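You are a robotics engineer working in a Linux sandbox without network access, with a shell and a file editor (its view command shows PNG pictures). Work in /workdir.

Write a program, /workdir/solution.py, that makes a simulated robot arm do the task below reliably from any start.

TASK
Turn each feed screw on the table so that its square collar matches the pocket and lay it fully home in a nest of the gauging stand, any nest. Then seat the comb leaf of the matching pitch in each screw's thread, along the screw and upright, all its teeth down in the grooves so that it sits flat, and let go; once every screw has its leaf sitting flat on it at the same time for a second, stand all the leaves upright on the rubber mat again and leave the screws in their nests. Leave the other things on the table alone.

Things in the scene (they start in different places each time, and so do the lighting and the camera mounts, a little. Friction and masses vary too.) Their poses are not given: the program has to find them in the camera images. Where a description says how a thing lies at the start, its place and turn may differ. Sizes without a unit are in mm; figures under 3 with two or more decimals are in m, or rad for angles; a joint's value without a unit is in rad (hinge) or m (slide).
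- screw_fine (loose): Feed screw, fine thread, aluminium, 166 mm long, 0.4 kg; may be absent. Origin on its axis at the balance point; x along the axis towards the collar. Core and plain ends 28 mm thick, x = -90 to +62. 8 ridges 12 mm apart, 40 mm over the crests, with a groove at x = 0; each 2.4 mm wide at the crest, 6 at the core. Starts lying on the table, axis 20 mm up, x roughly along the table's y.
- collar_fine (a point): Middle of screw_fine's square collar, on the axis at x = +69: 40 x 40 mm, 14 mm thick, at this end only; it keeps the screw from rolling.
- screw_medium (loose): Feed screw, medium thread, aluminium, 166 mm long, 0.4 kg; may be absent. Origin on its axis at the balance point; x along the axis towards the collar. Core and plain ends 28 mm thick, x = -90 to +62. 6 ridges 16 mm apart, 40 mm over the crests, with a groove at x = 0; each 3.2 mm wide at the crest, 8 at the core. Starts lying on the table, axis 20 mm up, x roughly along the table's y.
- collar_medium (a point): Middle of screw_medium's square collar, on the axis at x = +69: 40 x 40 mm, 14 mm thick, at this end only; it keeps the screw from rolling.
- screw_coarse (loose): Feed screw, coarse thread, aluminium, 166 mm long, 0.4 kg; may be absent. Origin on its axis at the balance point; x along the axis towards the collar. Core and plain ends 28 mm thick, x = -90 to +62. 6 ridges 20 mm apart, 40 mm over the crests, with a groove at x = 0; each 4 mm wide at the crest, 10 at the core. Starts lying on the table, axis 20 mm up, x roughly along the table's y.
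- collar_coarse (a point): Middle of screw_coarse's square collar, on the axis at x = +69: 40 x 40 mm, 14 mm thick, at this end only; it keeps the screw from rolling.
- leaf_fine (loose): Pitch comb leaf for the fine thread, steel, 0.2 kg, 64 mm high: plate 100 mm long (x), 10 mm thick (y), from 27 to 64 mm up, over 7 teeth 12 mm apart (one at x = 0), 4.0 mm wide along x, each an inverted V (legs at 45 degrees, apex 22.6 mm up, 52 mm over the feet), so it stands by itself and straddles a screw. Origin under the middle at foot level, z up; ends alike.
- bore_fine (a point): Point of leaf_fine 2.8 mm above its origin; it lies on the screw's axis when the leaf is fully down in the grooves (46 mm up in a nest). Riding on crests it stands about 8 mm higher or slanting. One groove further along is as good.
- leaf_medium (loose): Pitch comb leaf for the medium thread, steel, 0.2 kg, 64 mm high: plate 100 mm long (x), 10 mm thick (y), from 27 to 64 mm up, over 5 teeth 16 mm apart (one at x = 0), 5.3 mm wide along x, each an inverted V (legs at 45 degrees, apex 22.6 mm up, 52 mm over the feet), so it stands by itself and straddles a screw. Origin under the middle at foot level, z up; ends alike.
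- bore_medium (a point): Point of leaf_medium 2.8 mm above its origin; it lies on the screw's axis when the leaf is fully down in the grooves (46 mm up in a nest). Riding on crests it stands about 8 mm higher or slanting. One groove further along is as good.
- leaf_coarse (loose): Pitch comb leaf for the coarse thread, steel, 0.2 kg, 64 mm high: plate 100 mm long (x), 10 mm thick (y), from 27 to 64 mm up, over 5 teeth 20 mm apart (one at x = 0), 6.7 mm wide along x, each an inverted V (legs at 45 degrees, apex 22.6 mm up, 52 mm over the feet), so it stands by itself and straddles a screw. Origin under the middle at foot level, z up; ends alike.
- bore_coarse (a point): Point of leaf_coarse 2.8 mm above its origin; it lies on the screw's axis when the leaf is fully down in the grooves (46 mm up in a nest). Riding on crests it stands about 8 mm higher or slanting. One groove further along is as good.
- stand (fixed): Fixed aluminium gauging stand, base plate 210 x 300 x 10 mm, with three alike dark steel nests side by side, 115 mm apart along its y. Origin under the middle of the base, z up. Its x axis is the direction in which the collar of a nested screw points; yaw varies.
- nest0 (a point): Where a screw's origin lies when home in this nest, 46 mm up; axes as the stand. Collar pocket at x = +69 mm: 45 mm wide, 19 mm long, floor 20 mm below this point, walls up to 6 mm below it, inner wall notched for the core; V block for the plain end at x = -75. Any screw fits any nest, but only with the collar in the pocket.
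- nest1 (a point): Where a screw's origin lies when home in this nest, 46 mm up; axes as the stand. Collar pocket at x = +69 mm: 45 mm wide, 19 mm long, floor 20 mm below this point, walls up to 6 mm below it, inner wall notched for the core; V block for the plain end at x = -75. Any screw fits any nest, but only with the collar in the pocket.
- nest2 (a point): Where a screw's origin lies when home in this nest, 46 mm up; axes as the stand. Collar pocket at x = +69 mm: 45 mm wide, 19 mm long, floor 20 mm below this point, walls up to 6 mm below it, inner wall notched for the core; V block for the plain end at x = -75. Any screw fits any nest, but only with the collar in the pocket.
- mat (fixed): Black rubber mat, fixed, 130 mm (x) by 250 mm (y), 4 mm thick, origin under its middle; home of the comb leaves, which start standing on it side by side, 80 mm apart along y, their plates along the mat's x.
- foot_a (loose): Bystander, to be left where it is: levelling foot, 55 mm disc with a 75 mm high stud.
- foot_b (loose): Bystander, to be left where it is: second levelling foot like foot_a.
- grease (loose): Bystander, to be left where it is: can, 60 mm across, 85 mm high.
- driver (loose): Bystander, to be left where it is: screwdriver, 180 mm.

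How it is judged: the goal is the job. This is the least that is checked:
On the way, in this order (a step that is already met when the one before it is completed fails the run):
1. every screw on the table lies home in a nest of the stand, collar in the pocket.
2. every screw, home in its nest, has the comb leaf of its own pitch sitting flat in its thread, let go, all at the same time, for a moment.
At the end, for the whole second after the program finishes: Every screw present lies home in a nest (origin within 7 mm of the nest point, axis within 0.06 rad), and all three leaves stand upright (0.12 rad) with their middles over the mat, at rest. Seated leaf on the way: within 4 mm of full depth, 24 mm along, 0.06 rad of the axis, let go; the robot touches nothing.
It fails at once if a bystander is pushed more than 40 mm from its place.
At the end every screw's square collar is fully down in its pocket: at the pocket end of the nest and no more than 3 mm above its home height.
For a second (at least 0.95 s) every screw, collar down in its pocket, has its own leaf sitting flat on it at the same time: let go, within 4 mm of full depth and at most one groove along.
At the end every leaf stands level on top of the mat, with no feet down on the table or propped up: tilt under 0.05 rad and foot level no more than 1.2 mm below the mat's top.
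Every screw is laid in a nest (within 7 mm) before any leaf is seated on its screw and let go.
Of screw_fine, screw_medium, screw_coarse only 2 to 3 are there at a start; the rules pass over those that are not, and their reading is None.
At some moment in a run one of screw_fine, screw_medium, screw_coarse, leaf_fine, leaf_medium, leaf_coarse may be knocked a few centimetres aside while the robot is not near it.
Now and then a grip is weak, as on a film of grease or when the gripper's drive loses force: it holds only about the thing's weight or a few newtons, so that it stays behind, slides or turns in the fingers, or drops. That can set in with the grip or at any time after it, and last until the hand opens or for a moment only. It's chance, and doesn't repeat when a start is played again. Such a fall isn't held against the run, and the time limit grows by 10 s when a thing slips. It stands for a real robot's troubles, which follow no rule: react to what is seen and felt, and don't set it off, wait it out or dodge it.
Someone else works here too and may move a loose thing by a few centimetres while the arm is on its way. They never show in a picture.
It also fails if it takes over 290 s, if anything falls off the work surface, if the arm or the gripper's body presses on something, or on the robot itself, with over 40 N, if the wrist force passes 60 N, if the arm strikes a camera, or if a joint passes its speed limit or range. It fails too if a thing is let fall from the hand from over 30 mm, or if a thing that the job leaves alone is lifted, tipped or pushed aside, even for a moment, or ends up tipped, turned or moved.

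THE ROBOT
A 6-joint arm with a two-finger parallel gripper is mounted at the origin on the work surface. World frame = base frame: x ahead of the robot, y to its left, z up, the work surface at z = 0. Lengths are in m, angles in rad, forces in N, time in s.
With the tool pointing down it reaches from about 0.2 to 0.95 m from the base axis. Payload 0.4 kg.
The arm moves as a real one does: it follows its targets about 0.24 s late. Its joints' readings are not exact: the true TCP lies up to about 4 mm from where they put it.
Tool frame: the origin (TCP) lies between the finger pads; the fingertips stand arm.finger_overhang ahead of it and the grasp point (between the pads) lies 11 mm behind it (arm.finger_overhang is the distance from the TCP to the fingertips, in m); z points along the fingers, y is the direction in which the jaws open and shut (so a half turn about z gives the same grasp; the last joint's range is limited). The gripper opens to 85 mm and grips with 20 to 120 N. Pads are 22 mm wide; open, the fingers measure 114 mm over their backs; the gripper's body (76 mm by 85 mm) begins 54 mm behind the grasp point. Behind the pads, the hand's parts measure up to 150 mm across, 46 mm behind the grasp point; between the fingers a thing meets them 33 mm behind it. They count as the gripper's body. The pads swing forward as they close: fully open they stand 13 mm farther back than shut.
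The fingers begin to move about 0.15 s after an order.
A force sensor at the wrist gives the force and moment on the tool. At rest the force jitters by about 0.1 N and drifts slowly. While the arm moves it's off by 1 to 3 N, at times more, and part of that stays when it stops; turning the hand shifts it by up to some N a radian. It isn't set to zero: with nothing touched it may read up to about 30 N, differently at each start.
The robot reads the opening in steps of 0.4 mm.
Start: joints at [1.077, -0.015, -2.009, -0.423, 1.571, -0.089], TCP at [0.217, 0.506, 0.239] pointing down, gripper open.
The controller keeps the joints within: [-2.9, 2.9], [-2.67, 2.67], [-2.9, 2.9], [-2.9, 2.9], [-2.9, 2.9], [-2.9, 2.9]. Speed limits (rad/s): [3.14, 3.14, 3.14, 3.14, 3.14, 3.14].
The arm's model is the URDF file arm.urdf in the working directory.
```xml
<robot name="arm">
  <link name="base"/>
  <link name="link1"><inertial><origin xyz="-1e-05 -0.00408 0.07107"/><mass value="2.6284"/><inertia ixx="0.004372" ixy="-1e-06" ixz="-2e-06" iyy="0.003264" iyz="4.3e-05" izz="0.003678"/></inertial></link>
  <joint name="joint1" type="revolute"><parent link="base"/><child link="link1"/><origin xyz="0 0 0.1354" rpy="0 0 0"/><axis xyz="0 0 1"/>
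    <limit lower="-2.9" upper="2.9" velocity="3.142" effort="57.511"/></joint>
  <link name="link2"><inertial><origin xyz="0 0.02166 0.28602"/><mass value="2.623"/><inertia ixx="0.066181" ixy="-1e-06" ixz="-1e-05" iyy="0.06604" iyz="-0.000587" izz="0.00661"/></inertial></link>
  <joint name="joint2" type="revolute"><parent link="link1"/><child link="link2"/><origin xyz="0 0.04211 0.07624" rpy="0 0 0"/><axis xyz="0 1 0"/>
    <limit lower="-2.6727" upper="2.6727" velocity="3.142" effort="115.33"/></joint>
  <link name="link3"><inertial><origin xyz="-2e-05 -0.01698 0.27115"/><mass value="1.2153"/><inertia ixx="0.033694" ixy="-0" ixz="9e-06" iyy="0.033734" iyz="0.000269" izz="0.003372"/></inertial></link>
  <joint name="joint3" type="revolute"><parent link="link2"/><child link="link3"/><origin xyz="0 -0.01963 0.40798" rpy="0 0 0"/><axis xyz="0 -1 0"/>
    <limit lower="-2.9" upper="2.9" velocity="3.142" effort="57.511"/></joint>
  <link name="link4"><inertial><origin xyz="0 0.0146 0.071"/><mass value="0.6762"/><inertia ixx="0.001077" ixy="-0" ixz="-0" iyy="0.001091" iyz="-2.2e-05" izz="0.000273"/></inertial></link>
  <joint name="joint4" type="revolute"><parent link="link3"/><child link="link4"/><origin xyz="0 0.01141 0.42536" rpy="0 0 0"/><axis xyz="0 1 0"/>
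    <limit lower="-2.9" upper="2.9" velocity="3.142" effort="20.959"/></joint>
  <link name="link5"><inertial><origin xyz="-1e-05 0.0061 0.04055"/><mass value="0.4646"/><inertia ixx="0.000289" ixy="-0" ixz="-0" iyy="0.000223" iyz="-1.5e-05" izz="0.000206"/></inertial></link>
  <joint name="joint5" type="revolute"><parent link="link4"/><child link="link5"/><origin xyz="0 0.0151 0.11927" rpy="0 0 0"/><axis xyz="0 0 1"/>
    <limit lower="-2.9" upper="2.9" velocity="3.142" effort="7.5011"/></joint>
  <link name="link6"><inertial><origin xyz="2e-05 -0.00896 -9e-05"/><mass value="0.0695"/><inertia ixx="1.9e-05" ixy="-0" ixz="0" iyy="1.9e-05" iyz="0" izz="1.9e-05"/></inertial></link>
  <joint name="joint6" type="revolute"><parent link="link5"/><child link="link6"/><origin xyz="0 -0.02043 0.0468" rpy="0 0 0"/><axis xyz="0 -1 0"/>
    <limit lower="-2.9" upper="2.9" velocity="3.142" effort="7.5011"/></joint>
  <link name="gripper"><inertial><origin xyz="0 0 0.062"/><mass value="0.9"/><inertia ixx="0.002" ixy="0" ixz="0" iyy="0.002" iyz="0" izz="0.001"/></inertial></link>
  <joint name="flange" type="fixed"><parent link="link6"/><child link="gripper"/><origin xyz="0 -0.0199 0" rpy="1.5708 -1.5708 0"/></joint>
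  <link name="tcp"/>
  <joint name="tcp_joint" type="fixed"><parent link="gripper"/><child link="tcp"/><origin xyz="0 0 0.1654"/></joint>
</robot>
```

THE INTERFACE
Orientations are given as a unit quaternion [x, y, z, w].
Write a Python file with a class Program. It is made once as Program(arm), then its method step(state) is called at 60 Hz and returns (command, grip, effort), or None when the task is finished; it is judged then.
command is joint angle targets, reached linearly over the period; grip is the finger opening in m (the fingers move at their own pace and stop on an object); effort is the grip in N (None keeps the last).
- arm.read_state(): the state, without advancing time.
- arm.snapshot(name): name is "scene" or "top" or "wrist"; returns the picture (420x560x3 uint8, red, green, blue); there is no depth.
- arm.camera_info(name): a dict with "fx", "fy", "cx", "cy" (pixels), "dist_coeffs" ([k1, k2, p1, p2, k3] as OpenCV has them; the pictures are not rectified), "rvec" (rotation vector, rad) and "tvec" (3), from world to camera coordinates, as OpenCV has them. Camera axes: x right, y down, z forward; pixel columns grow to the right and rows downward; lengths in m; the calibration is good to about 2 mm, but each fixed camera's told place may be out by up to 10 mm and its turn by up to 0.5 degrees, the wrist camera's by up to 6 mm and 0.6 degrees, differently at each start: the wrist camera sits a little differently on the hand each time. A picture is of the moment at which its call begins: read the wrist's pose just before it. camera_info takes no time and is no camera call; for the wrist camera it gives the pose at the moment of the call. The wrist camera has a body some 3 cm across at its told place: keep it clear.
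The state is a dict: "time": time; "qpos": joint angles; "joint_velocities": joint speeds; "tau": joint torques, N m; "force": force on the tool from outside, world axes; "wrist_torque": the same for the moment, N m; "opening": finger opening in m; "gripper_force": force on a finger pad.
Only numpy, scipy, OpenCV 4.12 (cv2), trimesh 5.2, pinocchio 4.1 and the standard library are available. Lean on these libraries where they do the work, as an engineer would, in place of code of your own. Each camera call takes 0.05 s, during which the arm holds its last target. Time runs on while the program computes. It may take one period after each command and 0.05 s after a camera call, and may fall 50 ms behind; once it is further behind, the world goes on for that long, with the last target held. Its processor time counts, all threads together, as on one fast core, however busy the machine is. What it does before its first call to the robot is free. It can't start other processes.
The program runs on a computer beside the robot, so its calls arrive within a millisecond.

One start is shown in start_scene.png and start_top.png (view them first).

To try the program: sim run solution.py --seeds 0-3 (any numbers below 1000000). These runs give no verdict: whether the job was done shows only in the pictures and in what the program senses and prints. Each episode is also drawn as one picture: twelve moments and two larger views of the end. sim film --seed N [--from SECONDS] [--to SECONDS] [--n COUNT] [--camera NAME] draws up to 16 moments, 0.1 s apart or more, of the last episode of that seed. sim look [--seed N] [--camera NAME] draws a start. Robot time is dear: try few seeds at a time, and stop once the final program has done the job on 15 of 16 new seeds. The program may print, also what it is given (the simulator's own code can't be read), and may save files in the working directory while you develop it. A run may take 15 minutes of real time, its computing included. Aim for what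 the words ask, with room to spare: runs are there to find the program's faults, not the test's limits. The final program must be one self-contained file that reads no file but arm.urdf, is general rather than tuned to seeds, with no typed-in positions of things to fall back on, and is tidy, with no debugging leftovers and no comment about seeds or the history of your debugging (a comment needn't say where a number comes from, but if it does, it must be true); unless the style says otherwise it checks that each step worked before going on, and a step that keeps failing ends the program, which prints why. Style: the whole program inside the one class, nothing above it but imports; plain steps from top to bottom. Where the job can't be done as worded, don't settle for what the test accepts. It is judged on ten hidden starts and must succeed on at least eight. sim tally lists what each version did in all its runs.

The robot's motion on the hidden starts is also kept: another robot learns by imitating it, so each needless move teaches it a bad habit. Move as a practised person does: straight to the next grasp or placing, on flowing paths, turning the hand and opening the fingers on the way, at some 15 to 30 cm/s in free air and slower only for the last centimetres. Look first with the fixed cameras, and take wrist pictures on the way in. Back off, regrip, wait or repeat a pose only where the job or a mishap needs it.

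View /workdir/start_scene.png

View /workdir/start_top.png

```bash
cd /workdir; ls -la; sim --help; cat arm.urdf | head -5; nproc; python3 -V; pip list 2>/dev/null
```

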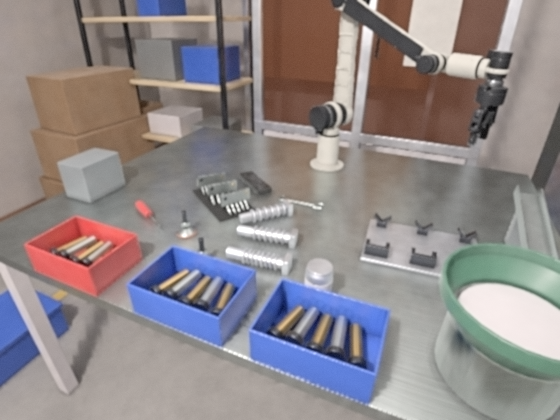

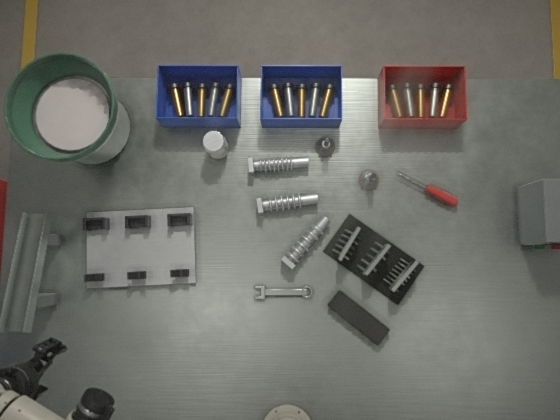

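```text
total 612
drwxr-xr-x  3 agent agent   4096 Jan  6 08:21 .
drwxr-xr-x 23 root  root    4096 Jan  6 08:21 ..
-rw-r--r--  1 agent agent   3029 Jan  1  1970 arm.urdf
drwxr-xr-x  2 agent agent   4096 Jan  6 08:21 pics
-rw-r--r--  1 agent agent 311751 Jan  1  1970 start_scene.png
-rw-r--r--  1 agent agent 292150 Jan  1  1970 start_top.png
usage: sim [-h] {run,look,film,tally} ...

positional arguments:
  {run,look,film,tally}

options:
  -h, --help            show this help message and exit
<robot name="arm">
  <link name="base"/>
  <link name="link1"><inertial><origin xyz="-1e-05 -0.00408 0.07107"/><mass value="2.6284"/><inertia ixx="0.004372" ixy="-1e-06" ixz="-2e-06" iyy="0.003264" iyz="4.3e-05" izz="0.003678"/></inertial></link>
  <joint name="joint1" type="revolute"><parent link="base"/><child link="link1"/><origin xyz="0 0 0.1354" rpy="0 0 0"/><axis xyz="0 0 1"/>
    <limit lower="-2.9" upper="2.9" velocity="3.142" effort="57.511"/></joint>
4
Python 3.13.15
```

```bash
cd /workdir; sim run -h; sim look -h; sim film -h; sim tally -h; ls pics; python3 -c "import cv2,pinocchio,trimesh,scipy;print('ok')"; python3 -c "import matplotlib"; python3 -c "import mujoco"
```

```text
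usage: sim run [-h] [--seeds SEEDS] [--film] program

positional arguments:
  program

options:
  -h, --help     show this help message and exit
  --seeds SEEDS
  --film
usage: sim look [-h] [--seed SEED] [--camera CAMERA]

options:
  -h, --help       show this help message and exit
  --seed SEED
  --camera CAMERA
usage: sim film [-h] [--seed SEED] [--from START] [--to STOP] [--n N]
                [--camera CAMERA]

options:
  -h, --help       show this help message and exit
  --seed SEED
  --from START
  --to STOP
  --n N
  --camera CAMERA
usage: sim tally [-h] [program]

positional arguments:
  program

options:
  -h, --help  show this help message and exit
ok
Traceback (most recent call last):
  File "<string>", line 1, in <module>
    import matplotlib
ModuleNotFoundError: No module named 'matplotlib'
```

```bash
cd /workdir; mkdir -p dev data; cat > dev/cap.py <<'E'
import numpy as np, pickle, time, os
class Program:
    def __init__(self, arm):
        self.arm=arm
    def step(self, s):
        a=self.arm
        d={'state':s,'oh':a.finger_overhang}
        for n in ('top','scene','wrist'):
            d[n+'_i']=a.camera_info(n); d[n]=a.snapshot(n)
        k=len([f for f in os.listdir('/workdir/data') if f.startswith('cap')])
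        pickle.dump(d,open('/workdir/data/cap%03d_%d.pkl'%(k,int(time.time()*1000)%100000),'wb'))
        print(s, d['oh'], [x for x in dir(a) if x[0]!='_'])
        for n in ('top','scene','wrist'): print(n,d[n+'_i'])
        return None
E
time sim run dev/cap.py --seeds 0-1; ls data pics
```

```text
seed 0: ran (1.45 s)
  peaks (forces smoothed over 0.04 s; joint_speed as a share of its limit): {'wrist_N': 0.01, 'joint_speed': 0.0}
  printed:
    {'time': 0.0, 'qpos': array([ 1.07681938, -0.01507763, -2.00876623, -0.41887053,  1.57050329,
           -0.08923598]), 'joint_velocities': array([ 0.00112579, -0.00095103, -0.00127607, -0.00117168, -0.001574  ,
           -0.00024678]), 'tau': array([ 1.47019065e-02, -1.68762529e+01,  1.62365076e+01, -2.86010245e+00,
           -3.32398404e-03,  7.11566141e-03]), 'force': array([  7.15043891,  13.8675231 , -23.23603468]), 'wrist_torque': array([ 0.33678939, -0.42186847, -0.14659912]), 'gripper_force': 0.0, 'opening': 0.085386} 0.008 ['Unreachable', 'camera_info', 'finger_overhang', 'read_state', 'snapshot']
    top {'fx': 429.483469979897, 'fy': 429.483469979897, 'cx': 283.56537993553485, 'cy': 213.55548002206243, 'dist_coeffs': array([0.00524758, 0.        , 0.        , 0.        , 0.        ]), 'rvec': array([ 2.16276882, -2.18473913,  0.1056846 ]), 'tvec': array([0.00247754, 0.56743692, 1.14726091])}
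    scene {'fx': 345.43061223470056, 'fy': 345.43061223470056, 'cx': 275.4165848856435, 'cy': 207.9795815532038, 'dist_coeffs': array([-0.05113548,  0.        ,  0.        ,  0.        ,  0.        ]), 'rvec': array([ 1.29850441,  1.97408947, -1.07432984]), 'tvec': array([ 0.20201381, -0.22523445,  1.44925255])}
    wrist {'fx': 346.3739553975662, 'fy': 346.3739553975662, 'cx': 281.6724778768882, 'cy': 218.16095155409533, 'dist_coeffs': array([-0.07314212,  0.        ,  0.        ,  0.        ,  0.        ]), 'rvec': array([-2.79849444,  0.57505062,  0.08602178]), 'tvec': array([0.00345122, 0.49072766, 0.5346104 ])}
seed 1: ran (1.45 s)
  peaks (forces smoothed over 0.04 s; joint_speed as a share of its limit): {'wrist_N': 0.01, 'joint_speed': 0.0}
  printed:
    {'time': 0.0, 'qpos': array([ 1.0768362 , -0.01506221, -2.00878969, -0.41888728,  1.57050804,
           -0.08919147]), 'joint_velocities': array([-3.33074588e-04,  7.73612889e-05, -9.64917823e-04, -3.81467337e-04,
            2.48555879e-03,  1.59396366e-03]), 'tau': array([ 1.85599209e-02, -1.68995822e+01,  1.62453129e+01, -2.85746037e+00,
            1.63355986e-02,  1.65667415e-02]), 'force': array([  2.09946676, -13.13163355,  -5.98933308]), 'wrist_torque': array([-0.13071864,  0.0627035 , -0.16164713]), 'gripper_force': 0.0, 'opening': 0.085386} 0.008 ['Unreachable', 'camera_info', 'finger_overhang', 'read_state', 'snapshot']
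    top {'fx': 429.483469979897, 'fy': 429.483469979897, 'cx': 283.56537993553485, 'cy': 213.55548002206243, 'dist_coeffs': array([0.00524758, 0.        , 0.        , 0.        , 0.        ]), 'rvec': array([ 2.14342563, -2.18725785,  0.10880745]), 'tvec': array([0.027269  , 0.5578889 , 1.16166835])}
    scene {'fx': 345.43061223470056, 'fy': 345.43061223470056, 'cx': 275.4165848856435, 'cy': 207.9795815532038, 'dist_coeffs': array([-0.05113548,  0.        ,  0.        ,  0.        ,  0.        ]), 'rvec': array([ 1.3167477 ,  1.9305627 , -1.07701719]), 'tvec': array([ 0.17982237, -0.23419039,  1.43383998])}
    wrist {'fx': 346.3739553975662, 'fy': 346.3739553975662, 'cx': 281.6724778768882, 'cy': 218.16095155409533, 'dist_coeffs': array([-0.07314212,  0.        ,  0.        ,  0.        ,  0.        ]), 'rvec': array([-2.79849444,  0.57505062,  0.08602178]), 'tvec': array([0.00345522, 0.49073018, 0.53460224])}
2 run
data:
cap000_45388.pkl
cap001_45991.pkl

pics:

real	0m7.866s
user	0m0.033s
sys	0m0.000s
```

```bash
cd /workdir; sed -i '/print(/d' dev/cap.py; sim run dev/cap.py --seeds 2-15 | grep -c ran; ls data; cat > dev/mont.py <<'E'
import pickle,glob,cv2,numpy as np
fs=sorted(glob.glob('data/cap*'))
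for n in ('top','scene'):
  for k in range(0,16,8):
    ims=[pickle.load(open(f,'rb'))[n][:,:,::-1] for f in fs[k:k+8]]
    ims.append(pickle.load(open(fs[k],'rb'))['wrist'][:,:,::-1])
    cv2.imwrite(f'pics/m_{n}{k}.png',np.vstack([np.hstack(ims[i:i+3]) for i in (0,3,6)]))
E
python3 dev/mont.py
```

View /workdir/pics/m_top0.png

View /workdir/pics/m_top8.png

View /workdir/pics/m_scene0.png

```text
14
cap000_45388.pkl
cap001_45991.pkl
cap002_69228.pkl
cap003_69393.pkl
cap004_69708.pkl
cap005_69783.pkl
cap006_76955.pkl
cap007_77940.pkl
cap008_79099.pkl
cap009_79554.pkl
cap010_85496.pkl
cap011_86378.pkl
cap012_87427.pkl
cap013_88435.pkl
cap014_93005.pkl
cap015_93884.pkl
```

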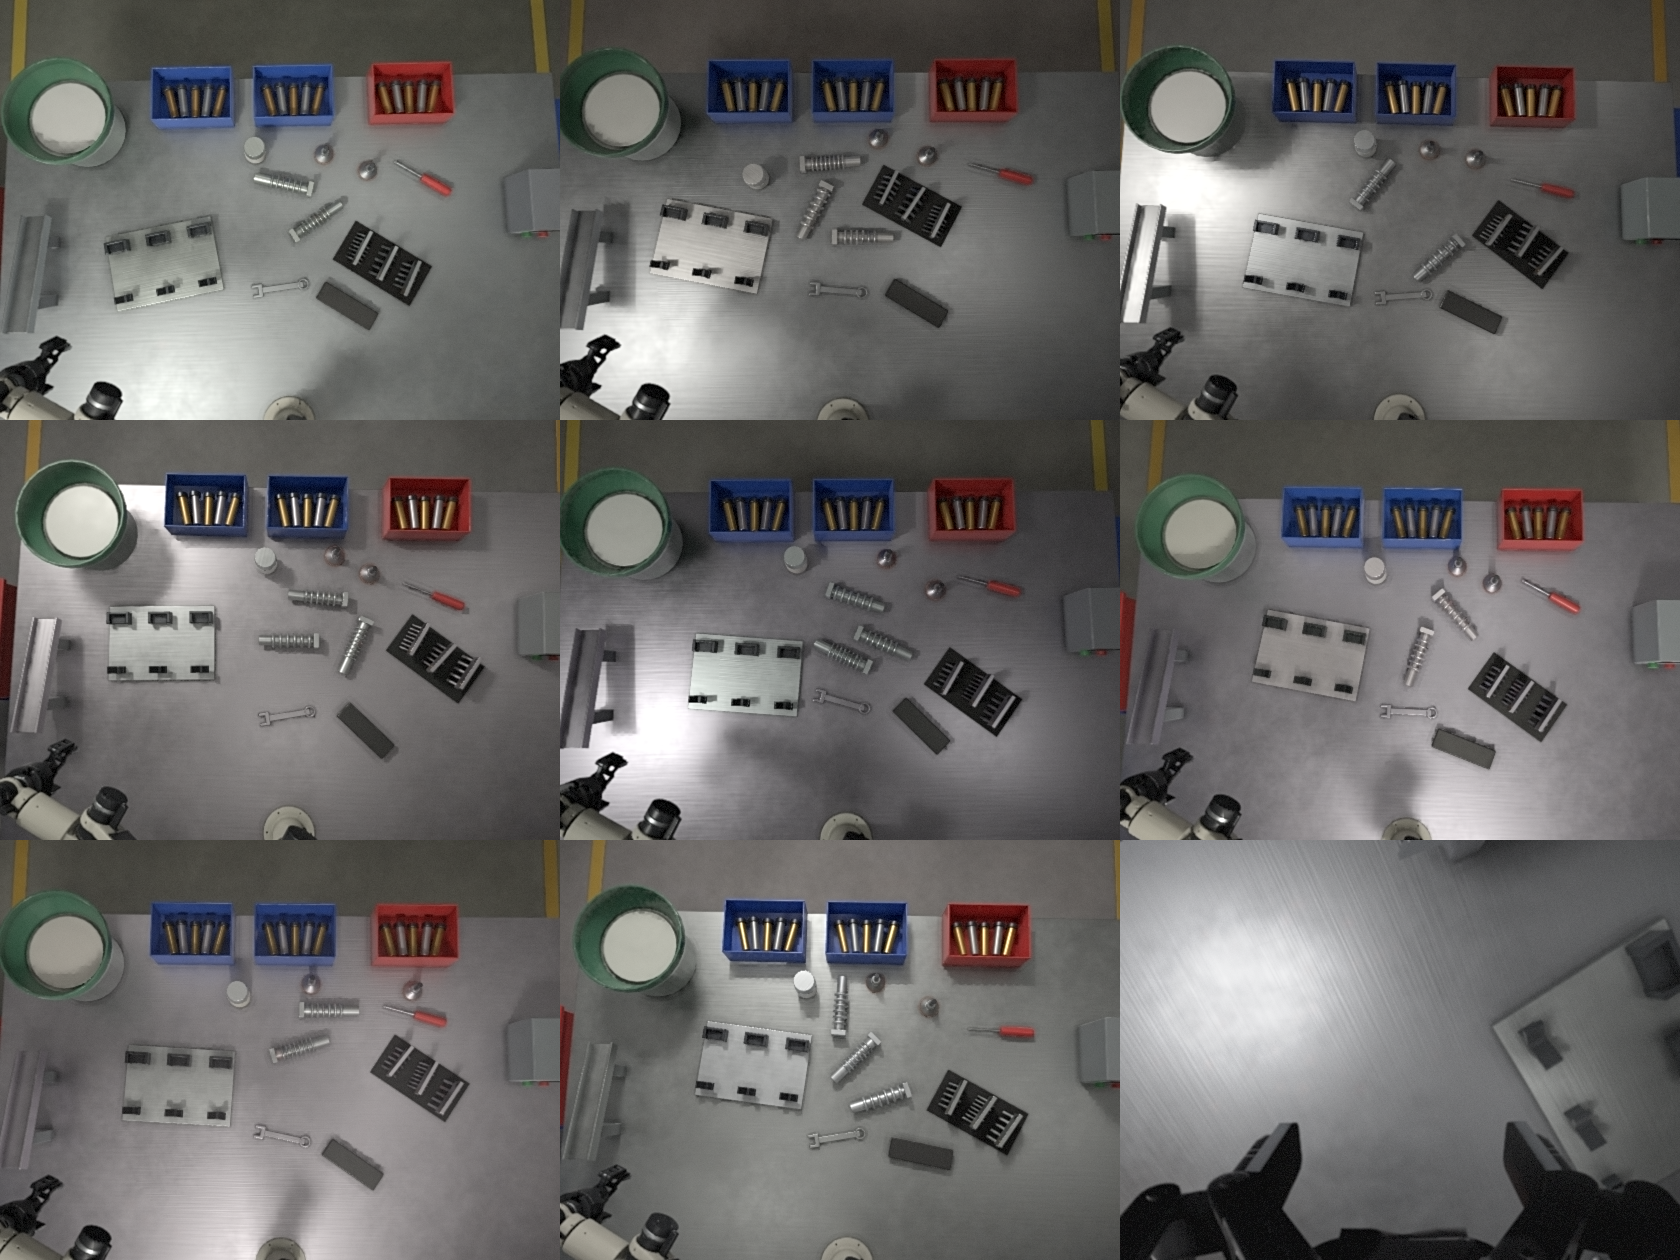

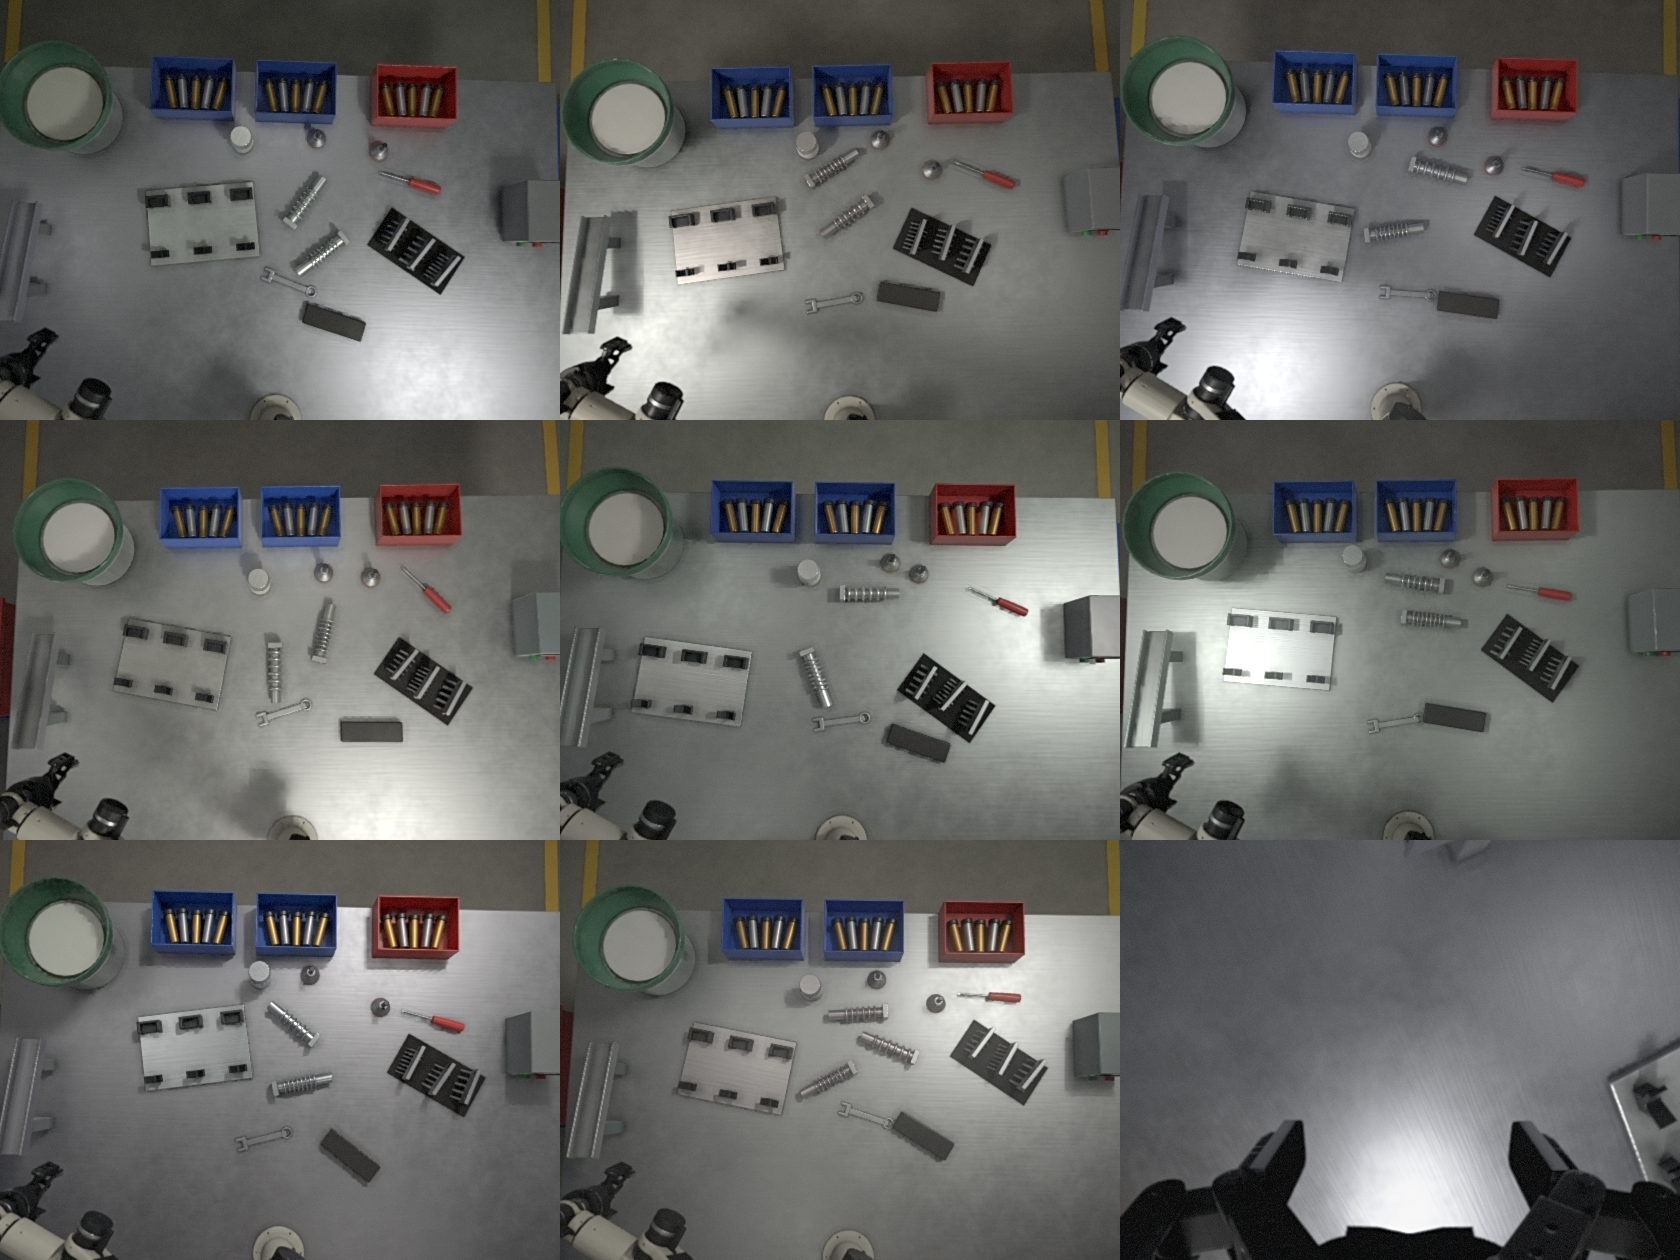

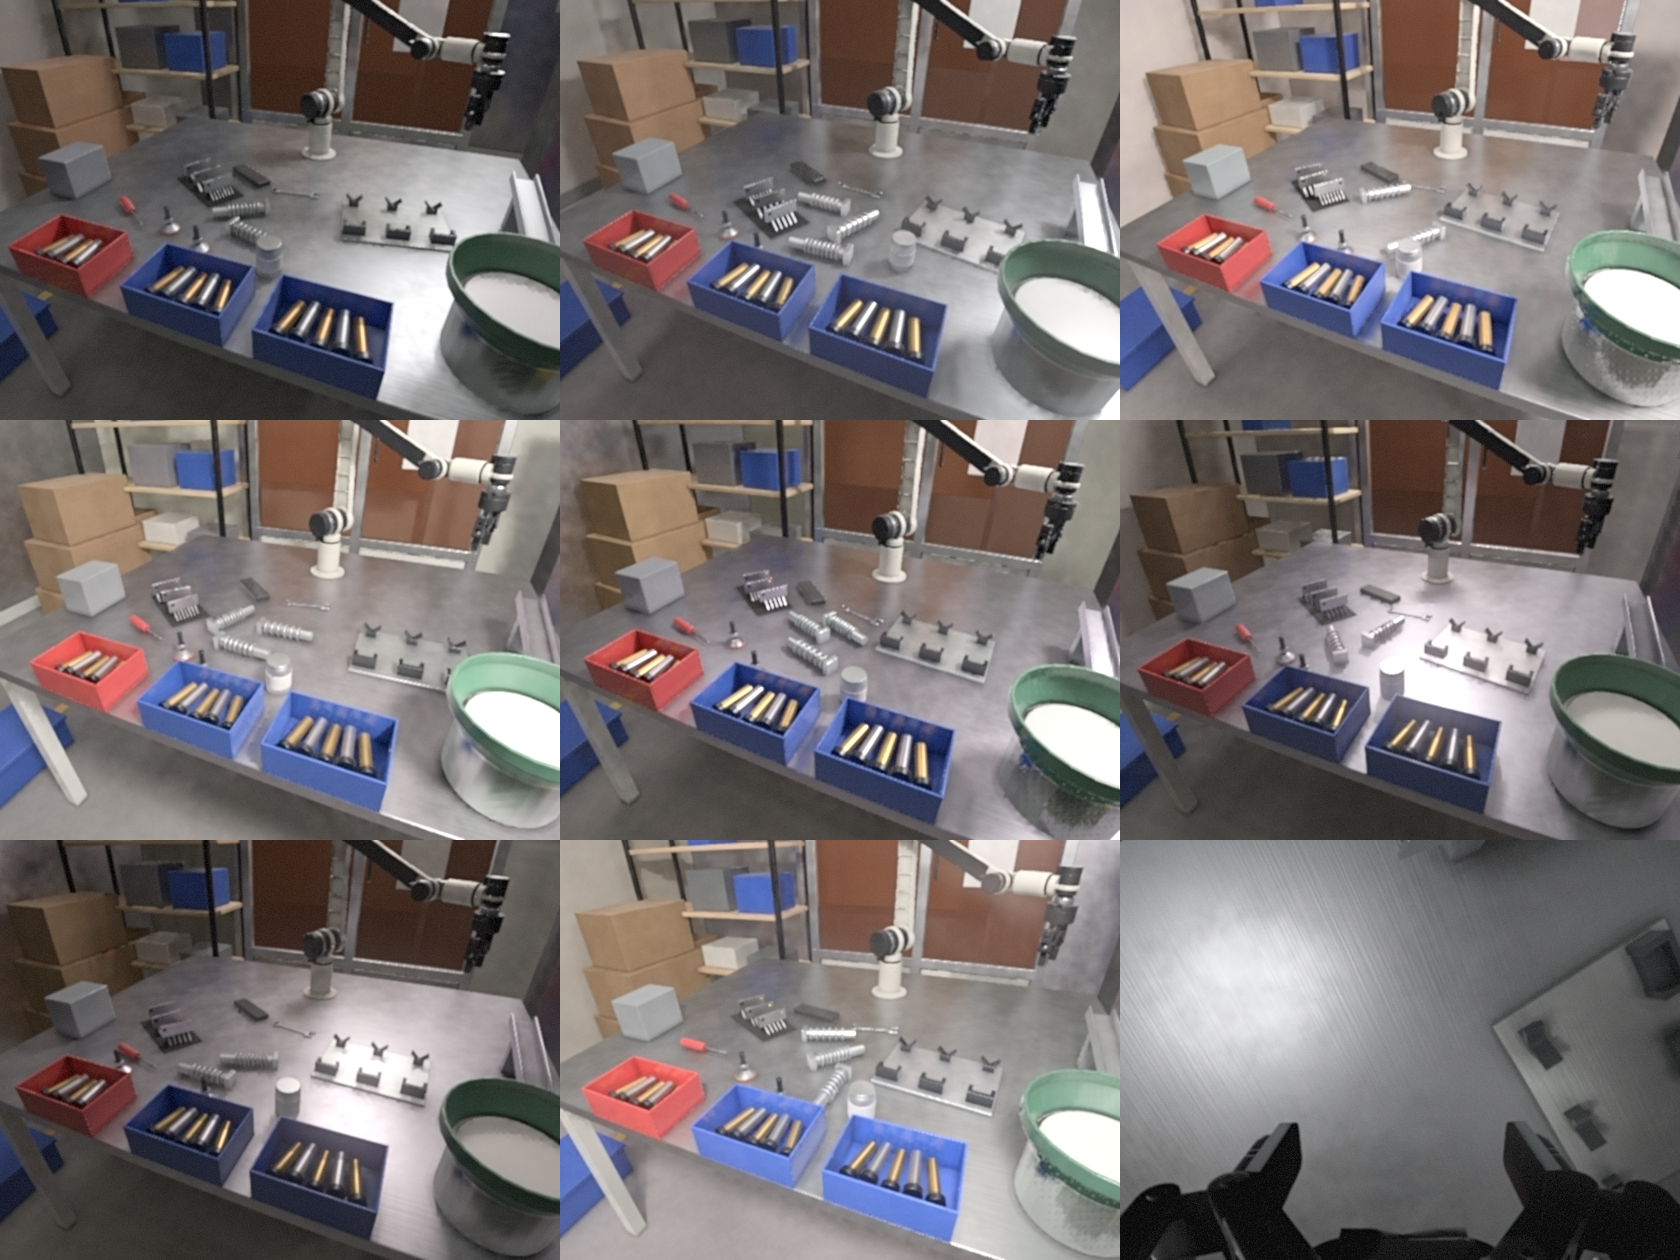

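```bash
cd /workdir; cat > dev/a.py <<'E'
import pickle,glob,cv2,numpy as np,pinocchio as pin
np.set_printoptions(precision=4,suppress=True)
m=pin.buildModelFromUrdf('arm.urdf');dd=m.createData();f=m.getFrameId('tcp')
fs=sorted(glob.glob('data/cap*'))
def cam(i):
    R=cv2.Rodrigues(i['rvec'])[0];T=np.eye(4);T[:3,:3]=R.T;T[:3,3]=-R.T@i['tvec'];return T
for k in fs[:3]:
    d=pickle.load(open(k,'rb'))
    pin.framesForwardKinematics(m,dd,d['state']['qpos']);T=dd.oMf[f].homogeneous
    print(T);print(np.linalg.inv(T)@cam(d['wrist_i']));print(cam(d['top_i'])[:3,3],cam(d['scene_i'])[:3,3])
def rect(im,i,z,x0=.2,x1=.9,y0=-.5,y1=.55,s=.001):
    X,Y=np.meshgrid(np.arange(x1,x0,-s),np.arange(y1,y0,-s),indexing='ij')
    P=np.stack([X,Y,0*X+z],-1).reshape(-1,3)
    K=np.array([[i['fx'],0,i['cx']],[0,i['fy'],i['cy']],[0,0,1]])
    uv=cv2.projectPoints(P,i['rvec'],i['tvec'],K,i['dist_coeffs'])[0].reshape(X.shape+(2,)).astype('f4')
    return cv2.remap(im,uv,None,cv2.INTER_CUBIC)
o=[]
for k in (1,7):
    d=pickle.load(open(fs[k],'rb'));o.append(rect(d['top'],d['top_i'],.02,.3,.85,-.45,.5,.00065)[:,:,::-1])
cv2.imwrite('pics/a.png',np.vstack(o))
E
python3 dev/a.py
```

View /workdir/pics/a.png

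```text
[[ 0.3938  0.9192 -0.0017  0.2162]
 [ 0.9192 -0.3938 -0.0037  0.5048]
 [-0.0041 -0.0001 -1.      0.2386]
 [ 0.      0.      0.      1.    ]]
[[-0.0008 -0.9595 -0.2817  0.0733]
 [ 1.     -0.0003 -0.0016 -0.0024]
 [ 0.0014 -0.2817  0.9595 -0.1339]
 [ 0.      0.      0.      1.    ]]
[0.4337 0.012  1.2138] [1.3228 0.3126 0.5437]
[[ 0.3938  0.9192 -0.0017  0.2163]
 [ 0.9192 -0.3938 -0.0037  0.5048]
 [-0.004  -0.0001 -1.      0.2386]
 [ 0.      0.      0.      1.    ]]
[[-0.0008 -0.9595 -0.2817  0.0733]
 [ 1.     -0.0004 -0.0016 -0.0024]
 [ 0.0014 -0.2817  0.9595 -0.1339]
 [ 0.      0.      0.      1.    ]]
[ 0.4561 -0.0001  1.1959] [1.3183 0.3328 0.5859]
[[ 0.3938  0.9192 -0.0017  0.2162]
 [ 0.9192 -0.3938 -0.0037  0.5048]
 [-0.0041 -0.0001 -1.      0.2386]
 [ 0.      0.      0.      1.    ]]
[[-0.0008 -0.9595 -0.2817  0.0733]
 [ 1.     -0.0003 -0.0016 -0.0024]
 [ 0.0015 -0.2817  0.9595 -0.1339]
 [ 0.      0.      0.      1.    ]]
[0.4486 0.027  1.2236] [1.3363 0.3422 0.5677]
```

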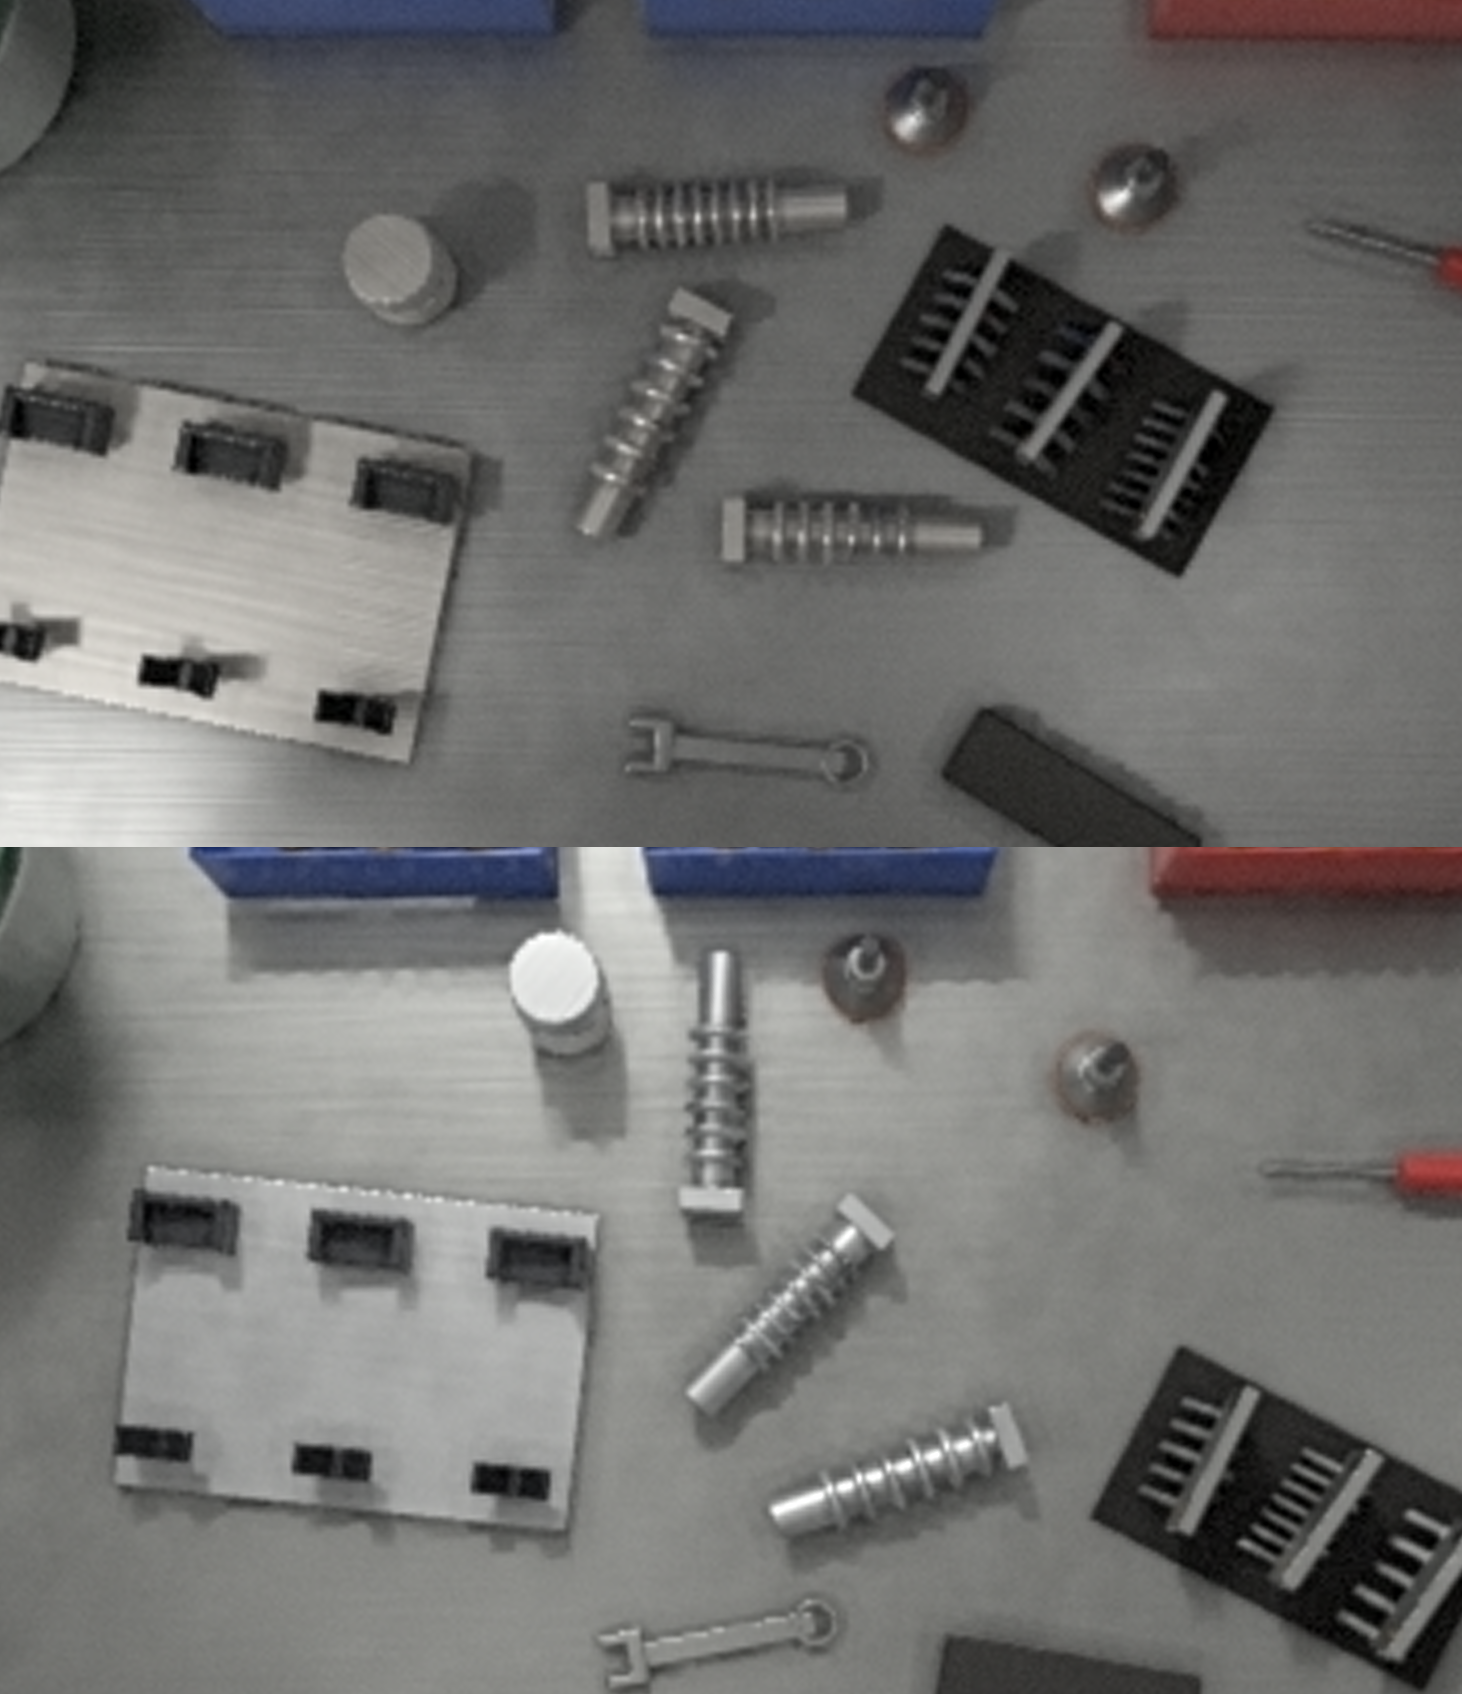

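```bash
cd /workdir; cat > dev/probe.py <<'E'
import numpy as np, pickle, pinocchio as pin
class Program:
    def __init__(self, arm):
        self.arm=arm; self.m=pin.buildModelFromUrdf('arm.urdf'); self.d=self.m.createData(); self.f=self.m.getFrameId('tcp')
        self.g=self.run(); self.log=[]; self.pics=[]; self.grip=.085; self.eff=60
    def step(self,s):
        self.s=s
        try: next(self.g)
        except StopIteration:
            pickle.dump((self.log,self.pics),open('/workdir/data/probe.pkl','wb')); return None
        self.log.append((s,self.q.copy(),self.grip)); return self.q,self.grip,self.eff
    def ik(self,p):
        c,s=np.cos(p[3]),np.sin(p[3]); T=pin.SE3(np.array([[c,s,0],[s,-c,0],[0,0,-1.]]),p[:3].copy())
        for _ in range(4):
            pin.framesForwardKinematics(self.m,self.d,self.q); e=pin.log6(self.d.oMf[self.f].actInv(T)).vector
            self.q=self.q+np.linalg.solve(pin.computeFrameJacobian(self.m,self.d,self.q,self.f),e)
    def snap(self,tag,n='wrist'):
        s=self.arm.read_state(); i=self.arm.camera_info(n); self.pics.append((tag,n,s,i,self.arm.snapshot(n)))
    def go(self,p,T,snaps=(),w=25):
        p=np.array(p);a=self.p;N=int(T*60)
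        for k in range(1,N+1):
            u=k/N; self.p=a+(p-a)*u**3*(10-15*u+6*u*u); self.ik(self.p)
            if k in [int(x*N) for x in snaps]: self.snap('mv')
            yield
        for _ in range(w): yield
    def run(self):
        self.q=self.s['qpos'].copy(); self.p=np.array([.2162,.5048,.2386,1.166]); self.snap('start'); self.snap('top','top')
        yield from self.go([.47,.33,.2,-.17],1.8,[.7]); self.snap('stand')
        yield from self.go([.465,.247,.09,-.17],1); self.snap('nest')
        yield from self.go([.544,-.2586,.16,-.52],2.5,[.6]); self.snap('leaf')
        yield from self.go([.544,-.2586,.095,-.52],.6); self.snap('leaf')
        yield from self.go([.5047,-.0454,.13,1.54],1.6); self.snap('screw')
        yield from self.go([.5047,-.0454,.07,1.54],.6); self.snap('screw')
        yield from self.go([.5047,-.0454,.018,1.54],.8); self.snap('screw')
        self.grip=0
        for _ in range(60): yield
        self.snap('held')
        yield from self.go([.5047,-.0454,.1,1.54],.8)
        yield from self.go([.465,.247,.075,-.17],1.8); self.snap('heldnest'); self.snap('top','top')
        yield from self.go([.5047,-.0454,.1,1.54],1.8)
        yield from self.go([.5047,-.0454,.021,1.54],.8)
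        f0=self.s['force'][2]
        for k in range(120):
            self.p[2]-=.01/60; self.ik(self.p); yield
            if self.s['force'][2]-f0>8: break
        for _ in range(30): yield
        self.grip=.085
        for _ in range(40): yield
        yield from self.go([.5047,-.0454,.13,1.54],.8,w=0)
        yield from self.go([.544,-.2586,.12,-.52],1.5,w=0)
        self.grip=.05
        yield from self.go([.544,-.2586,.05,-.52],.8); self.snap('leaf')
        self.grip=0
        for _ in range(50): yield
        yield from self.go([.544,-.2586,.13,-.52],.8,w=0)
        yield from self.go([.5047,-.0454,.11,1.54],1.5); self.snap('heldleaf')
        yield from self.go([.5047,-.0454,.085,1.54],.5); self.snap('heldleaf')
E
sim run dev/probe.py --seeds 1; cat > dev/b.py <<'E'
import pickle,cv2,numpy as np
log,pics=pickle.load(open('data/probe.pkl','rb'))
ims=[p[4][:,:,::-1] for p in pics if p[0] not in('start',)][1:]
print(len(ims),[p[0] for p in pics])
while len(ims)%3: ims.append(ims[0]*0)
cv2.imwrite('pics/a.png',np.vstack([np.hstack(ims[i:i+3]) for i in range(0,len(ims),3)]))
E
python3 dev/b.py
```

View /workdir/pics/a.png

```text
seed 1: ran (31.53 s)
  peaks (forces smoothed over 0.04 s; joint_speed as a share of its limit): {'wrist_N': 24.45, 'joint_speed': 0.75}
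seed 1 drawn, picture: /workdir/pics/film_17_1.png
1 run
15 ['start', 'top', 'mv', 'stand', 'nest', 'mv', 'leaf', 'leaf', 'screw', 'screw', 'screw', 'held', 'heldnest', 'top', 'leaf', 'heldleaf', 'heldleaf']
```

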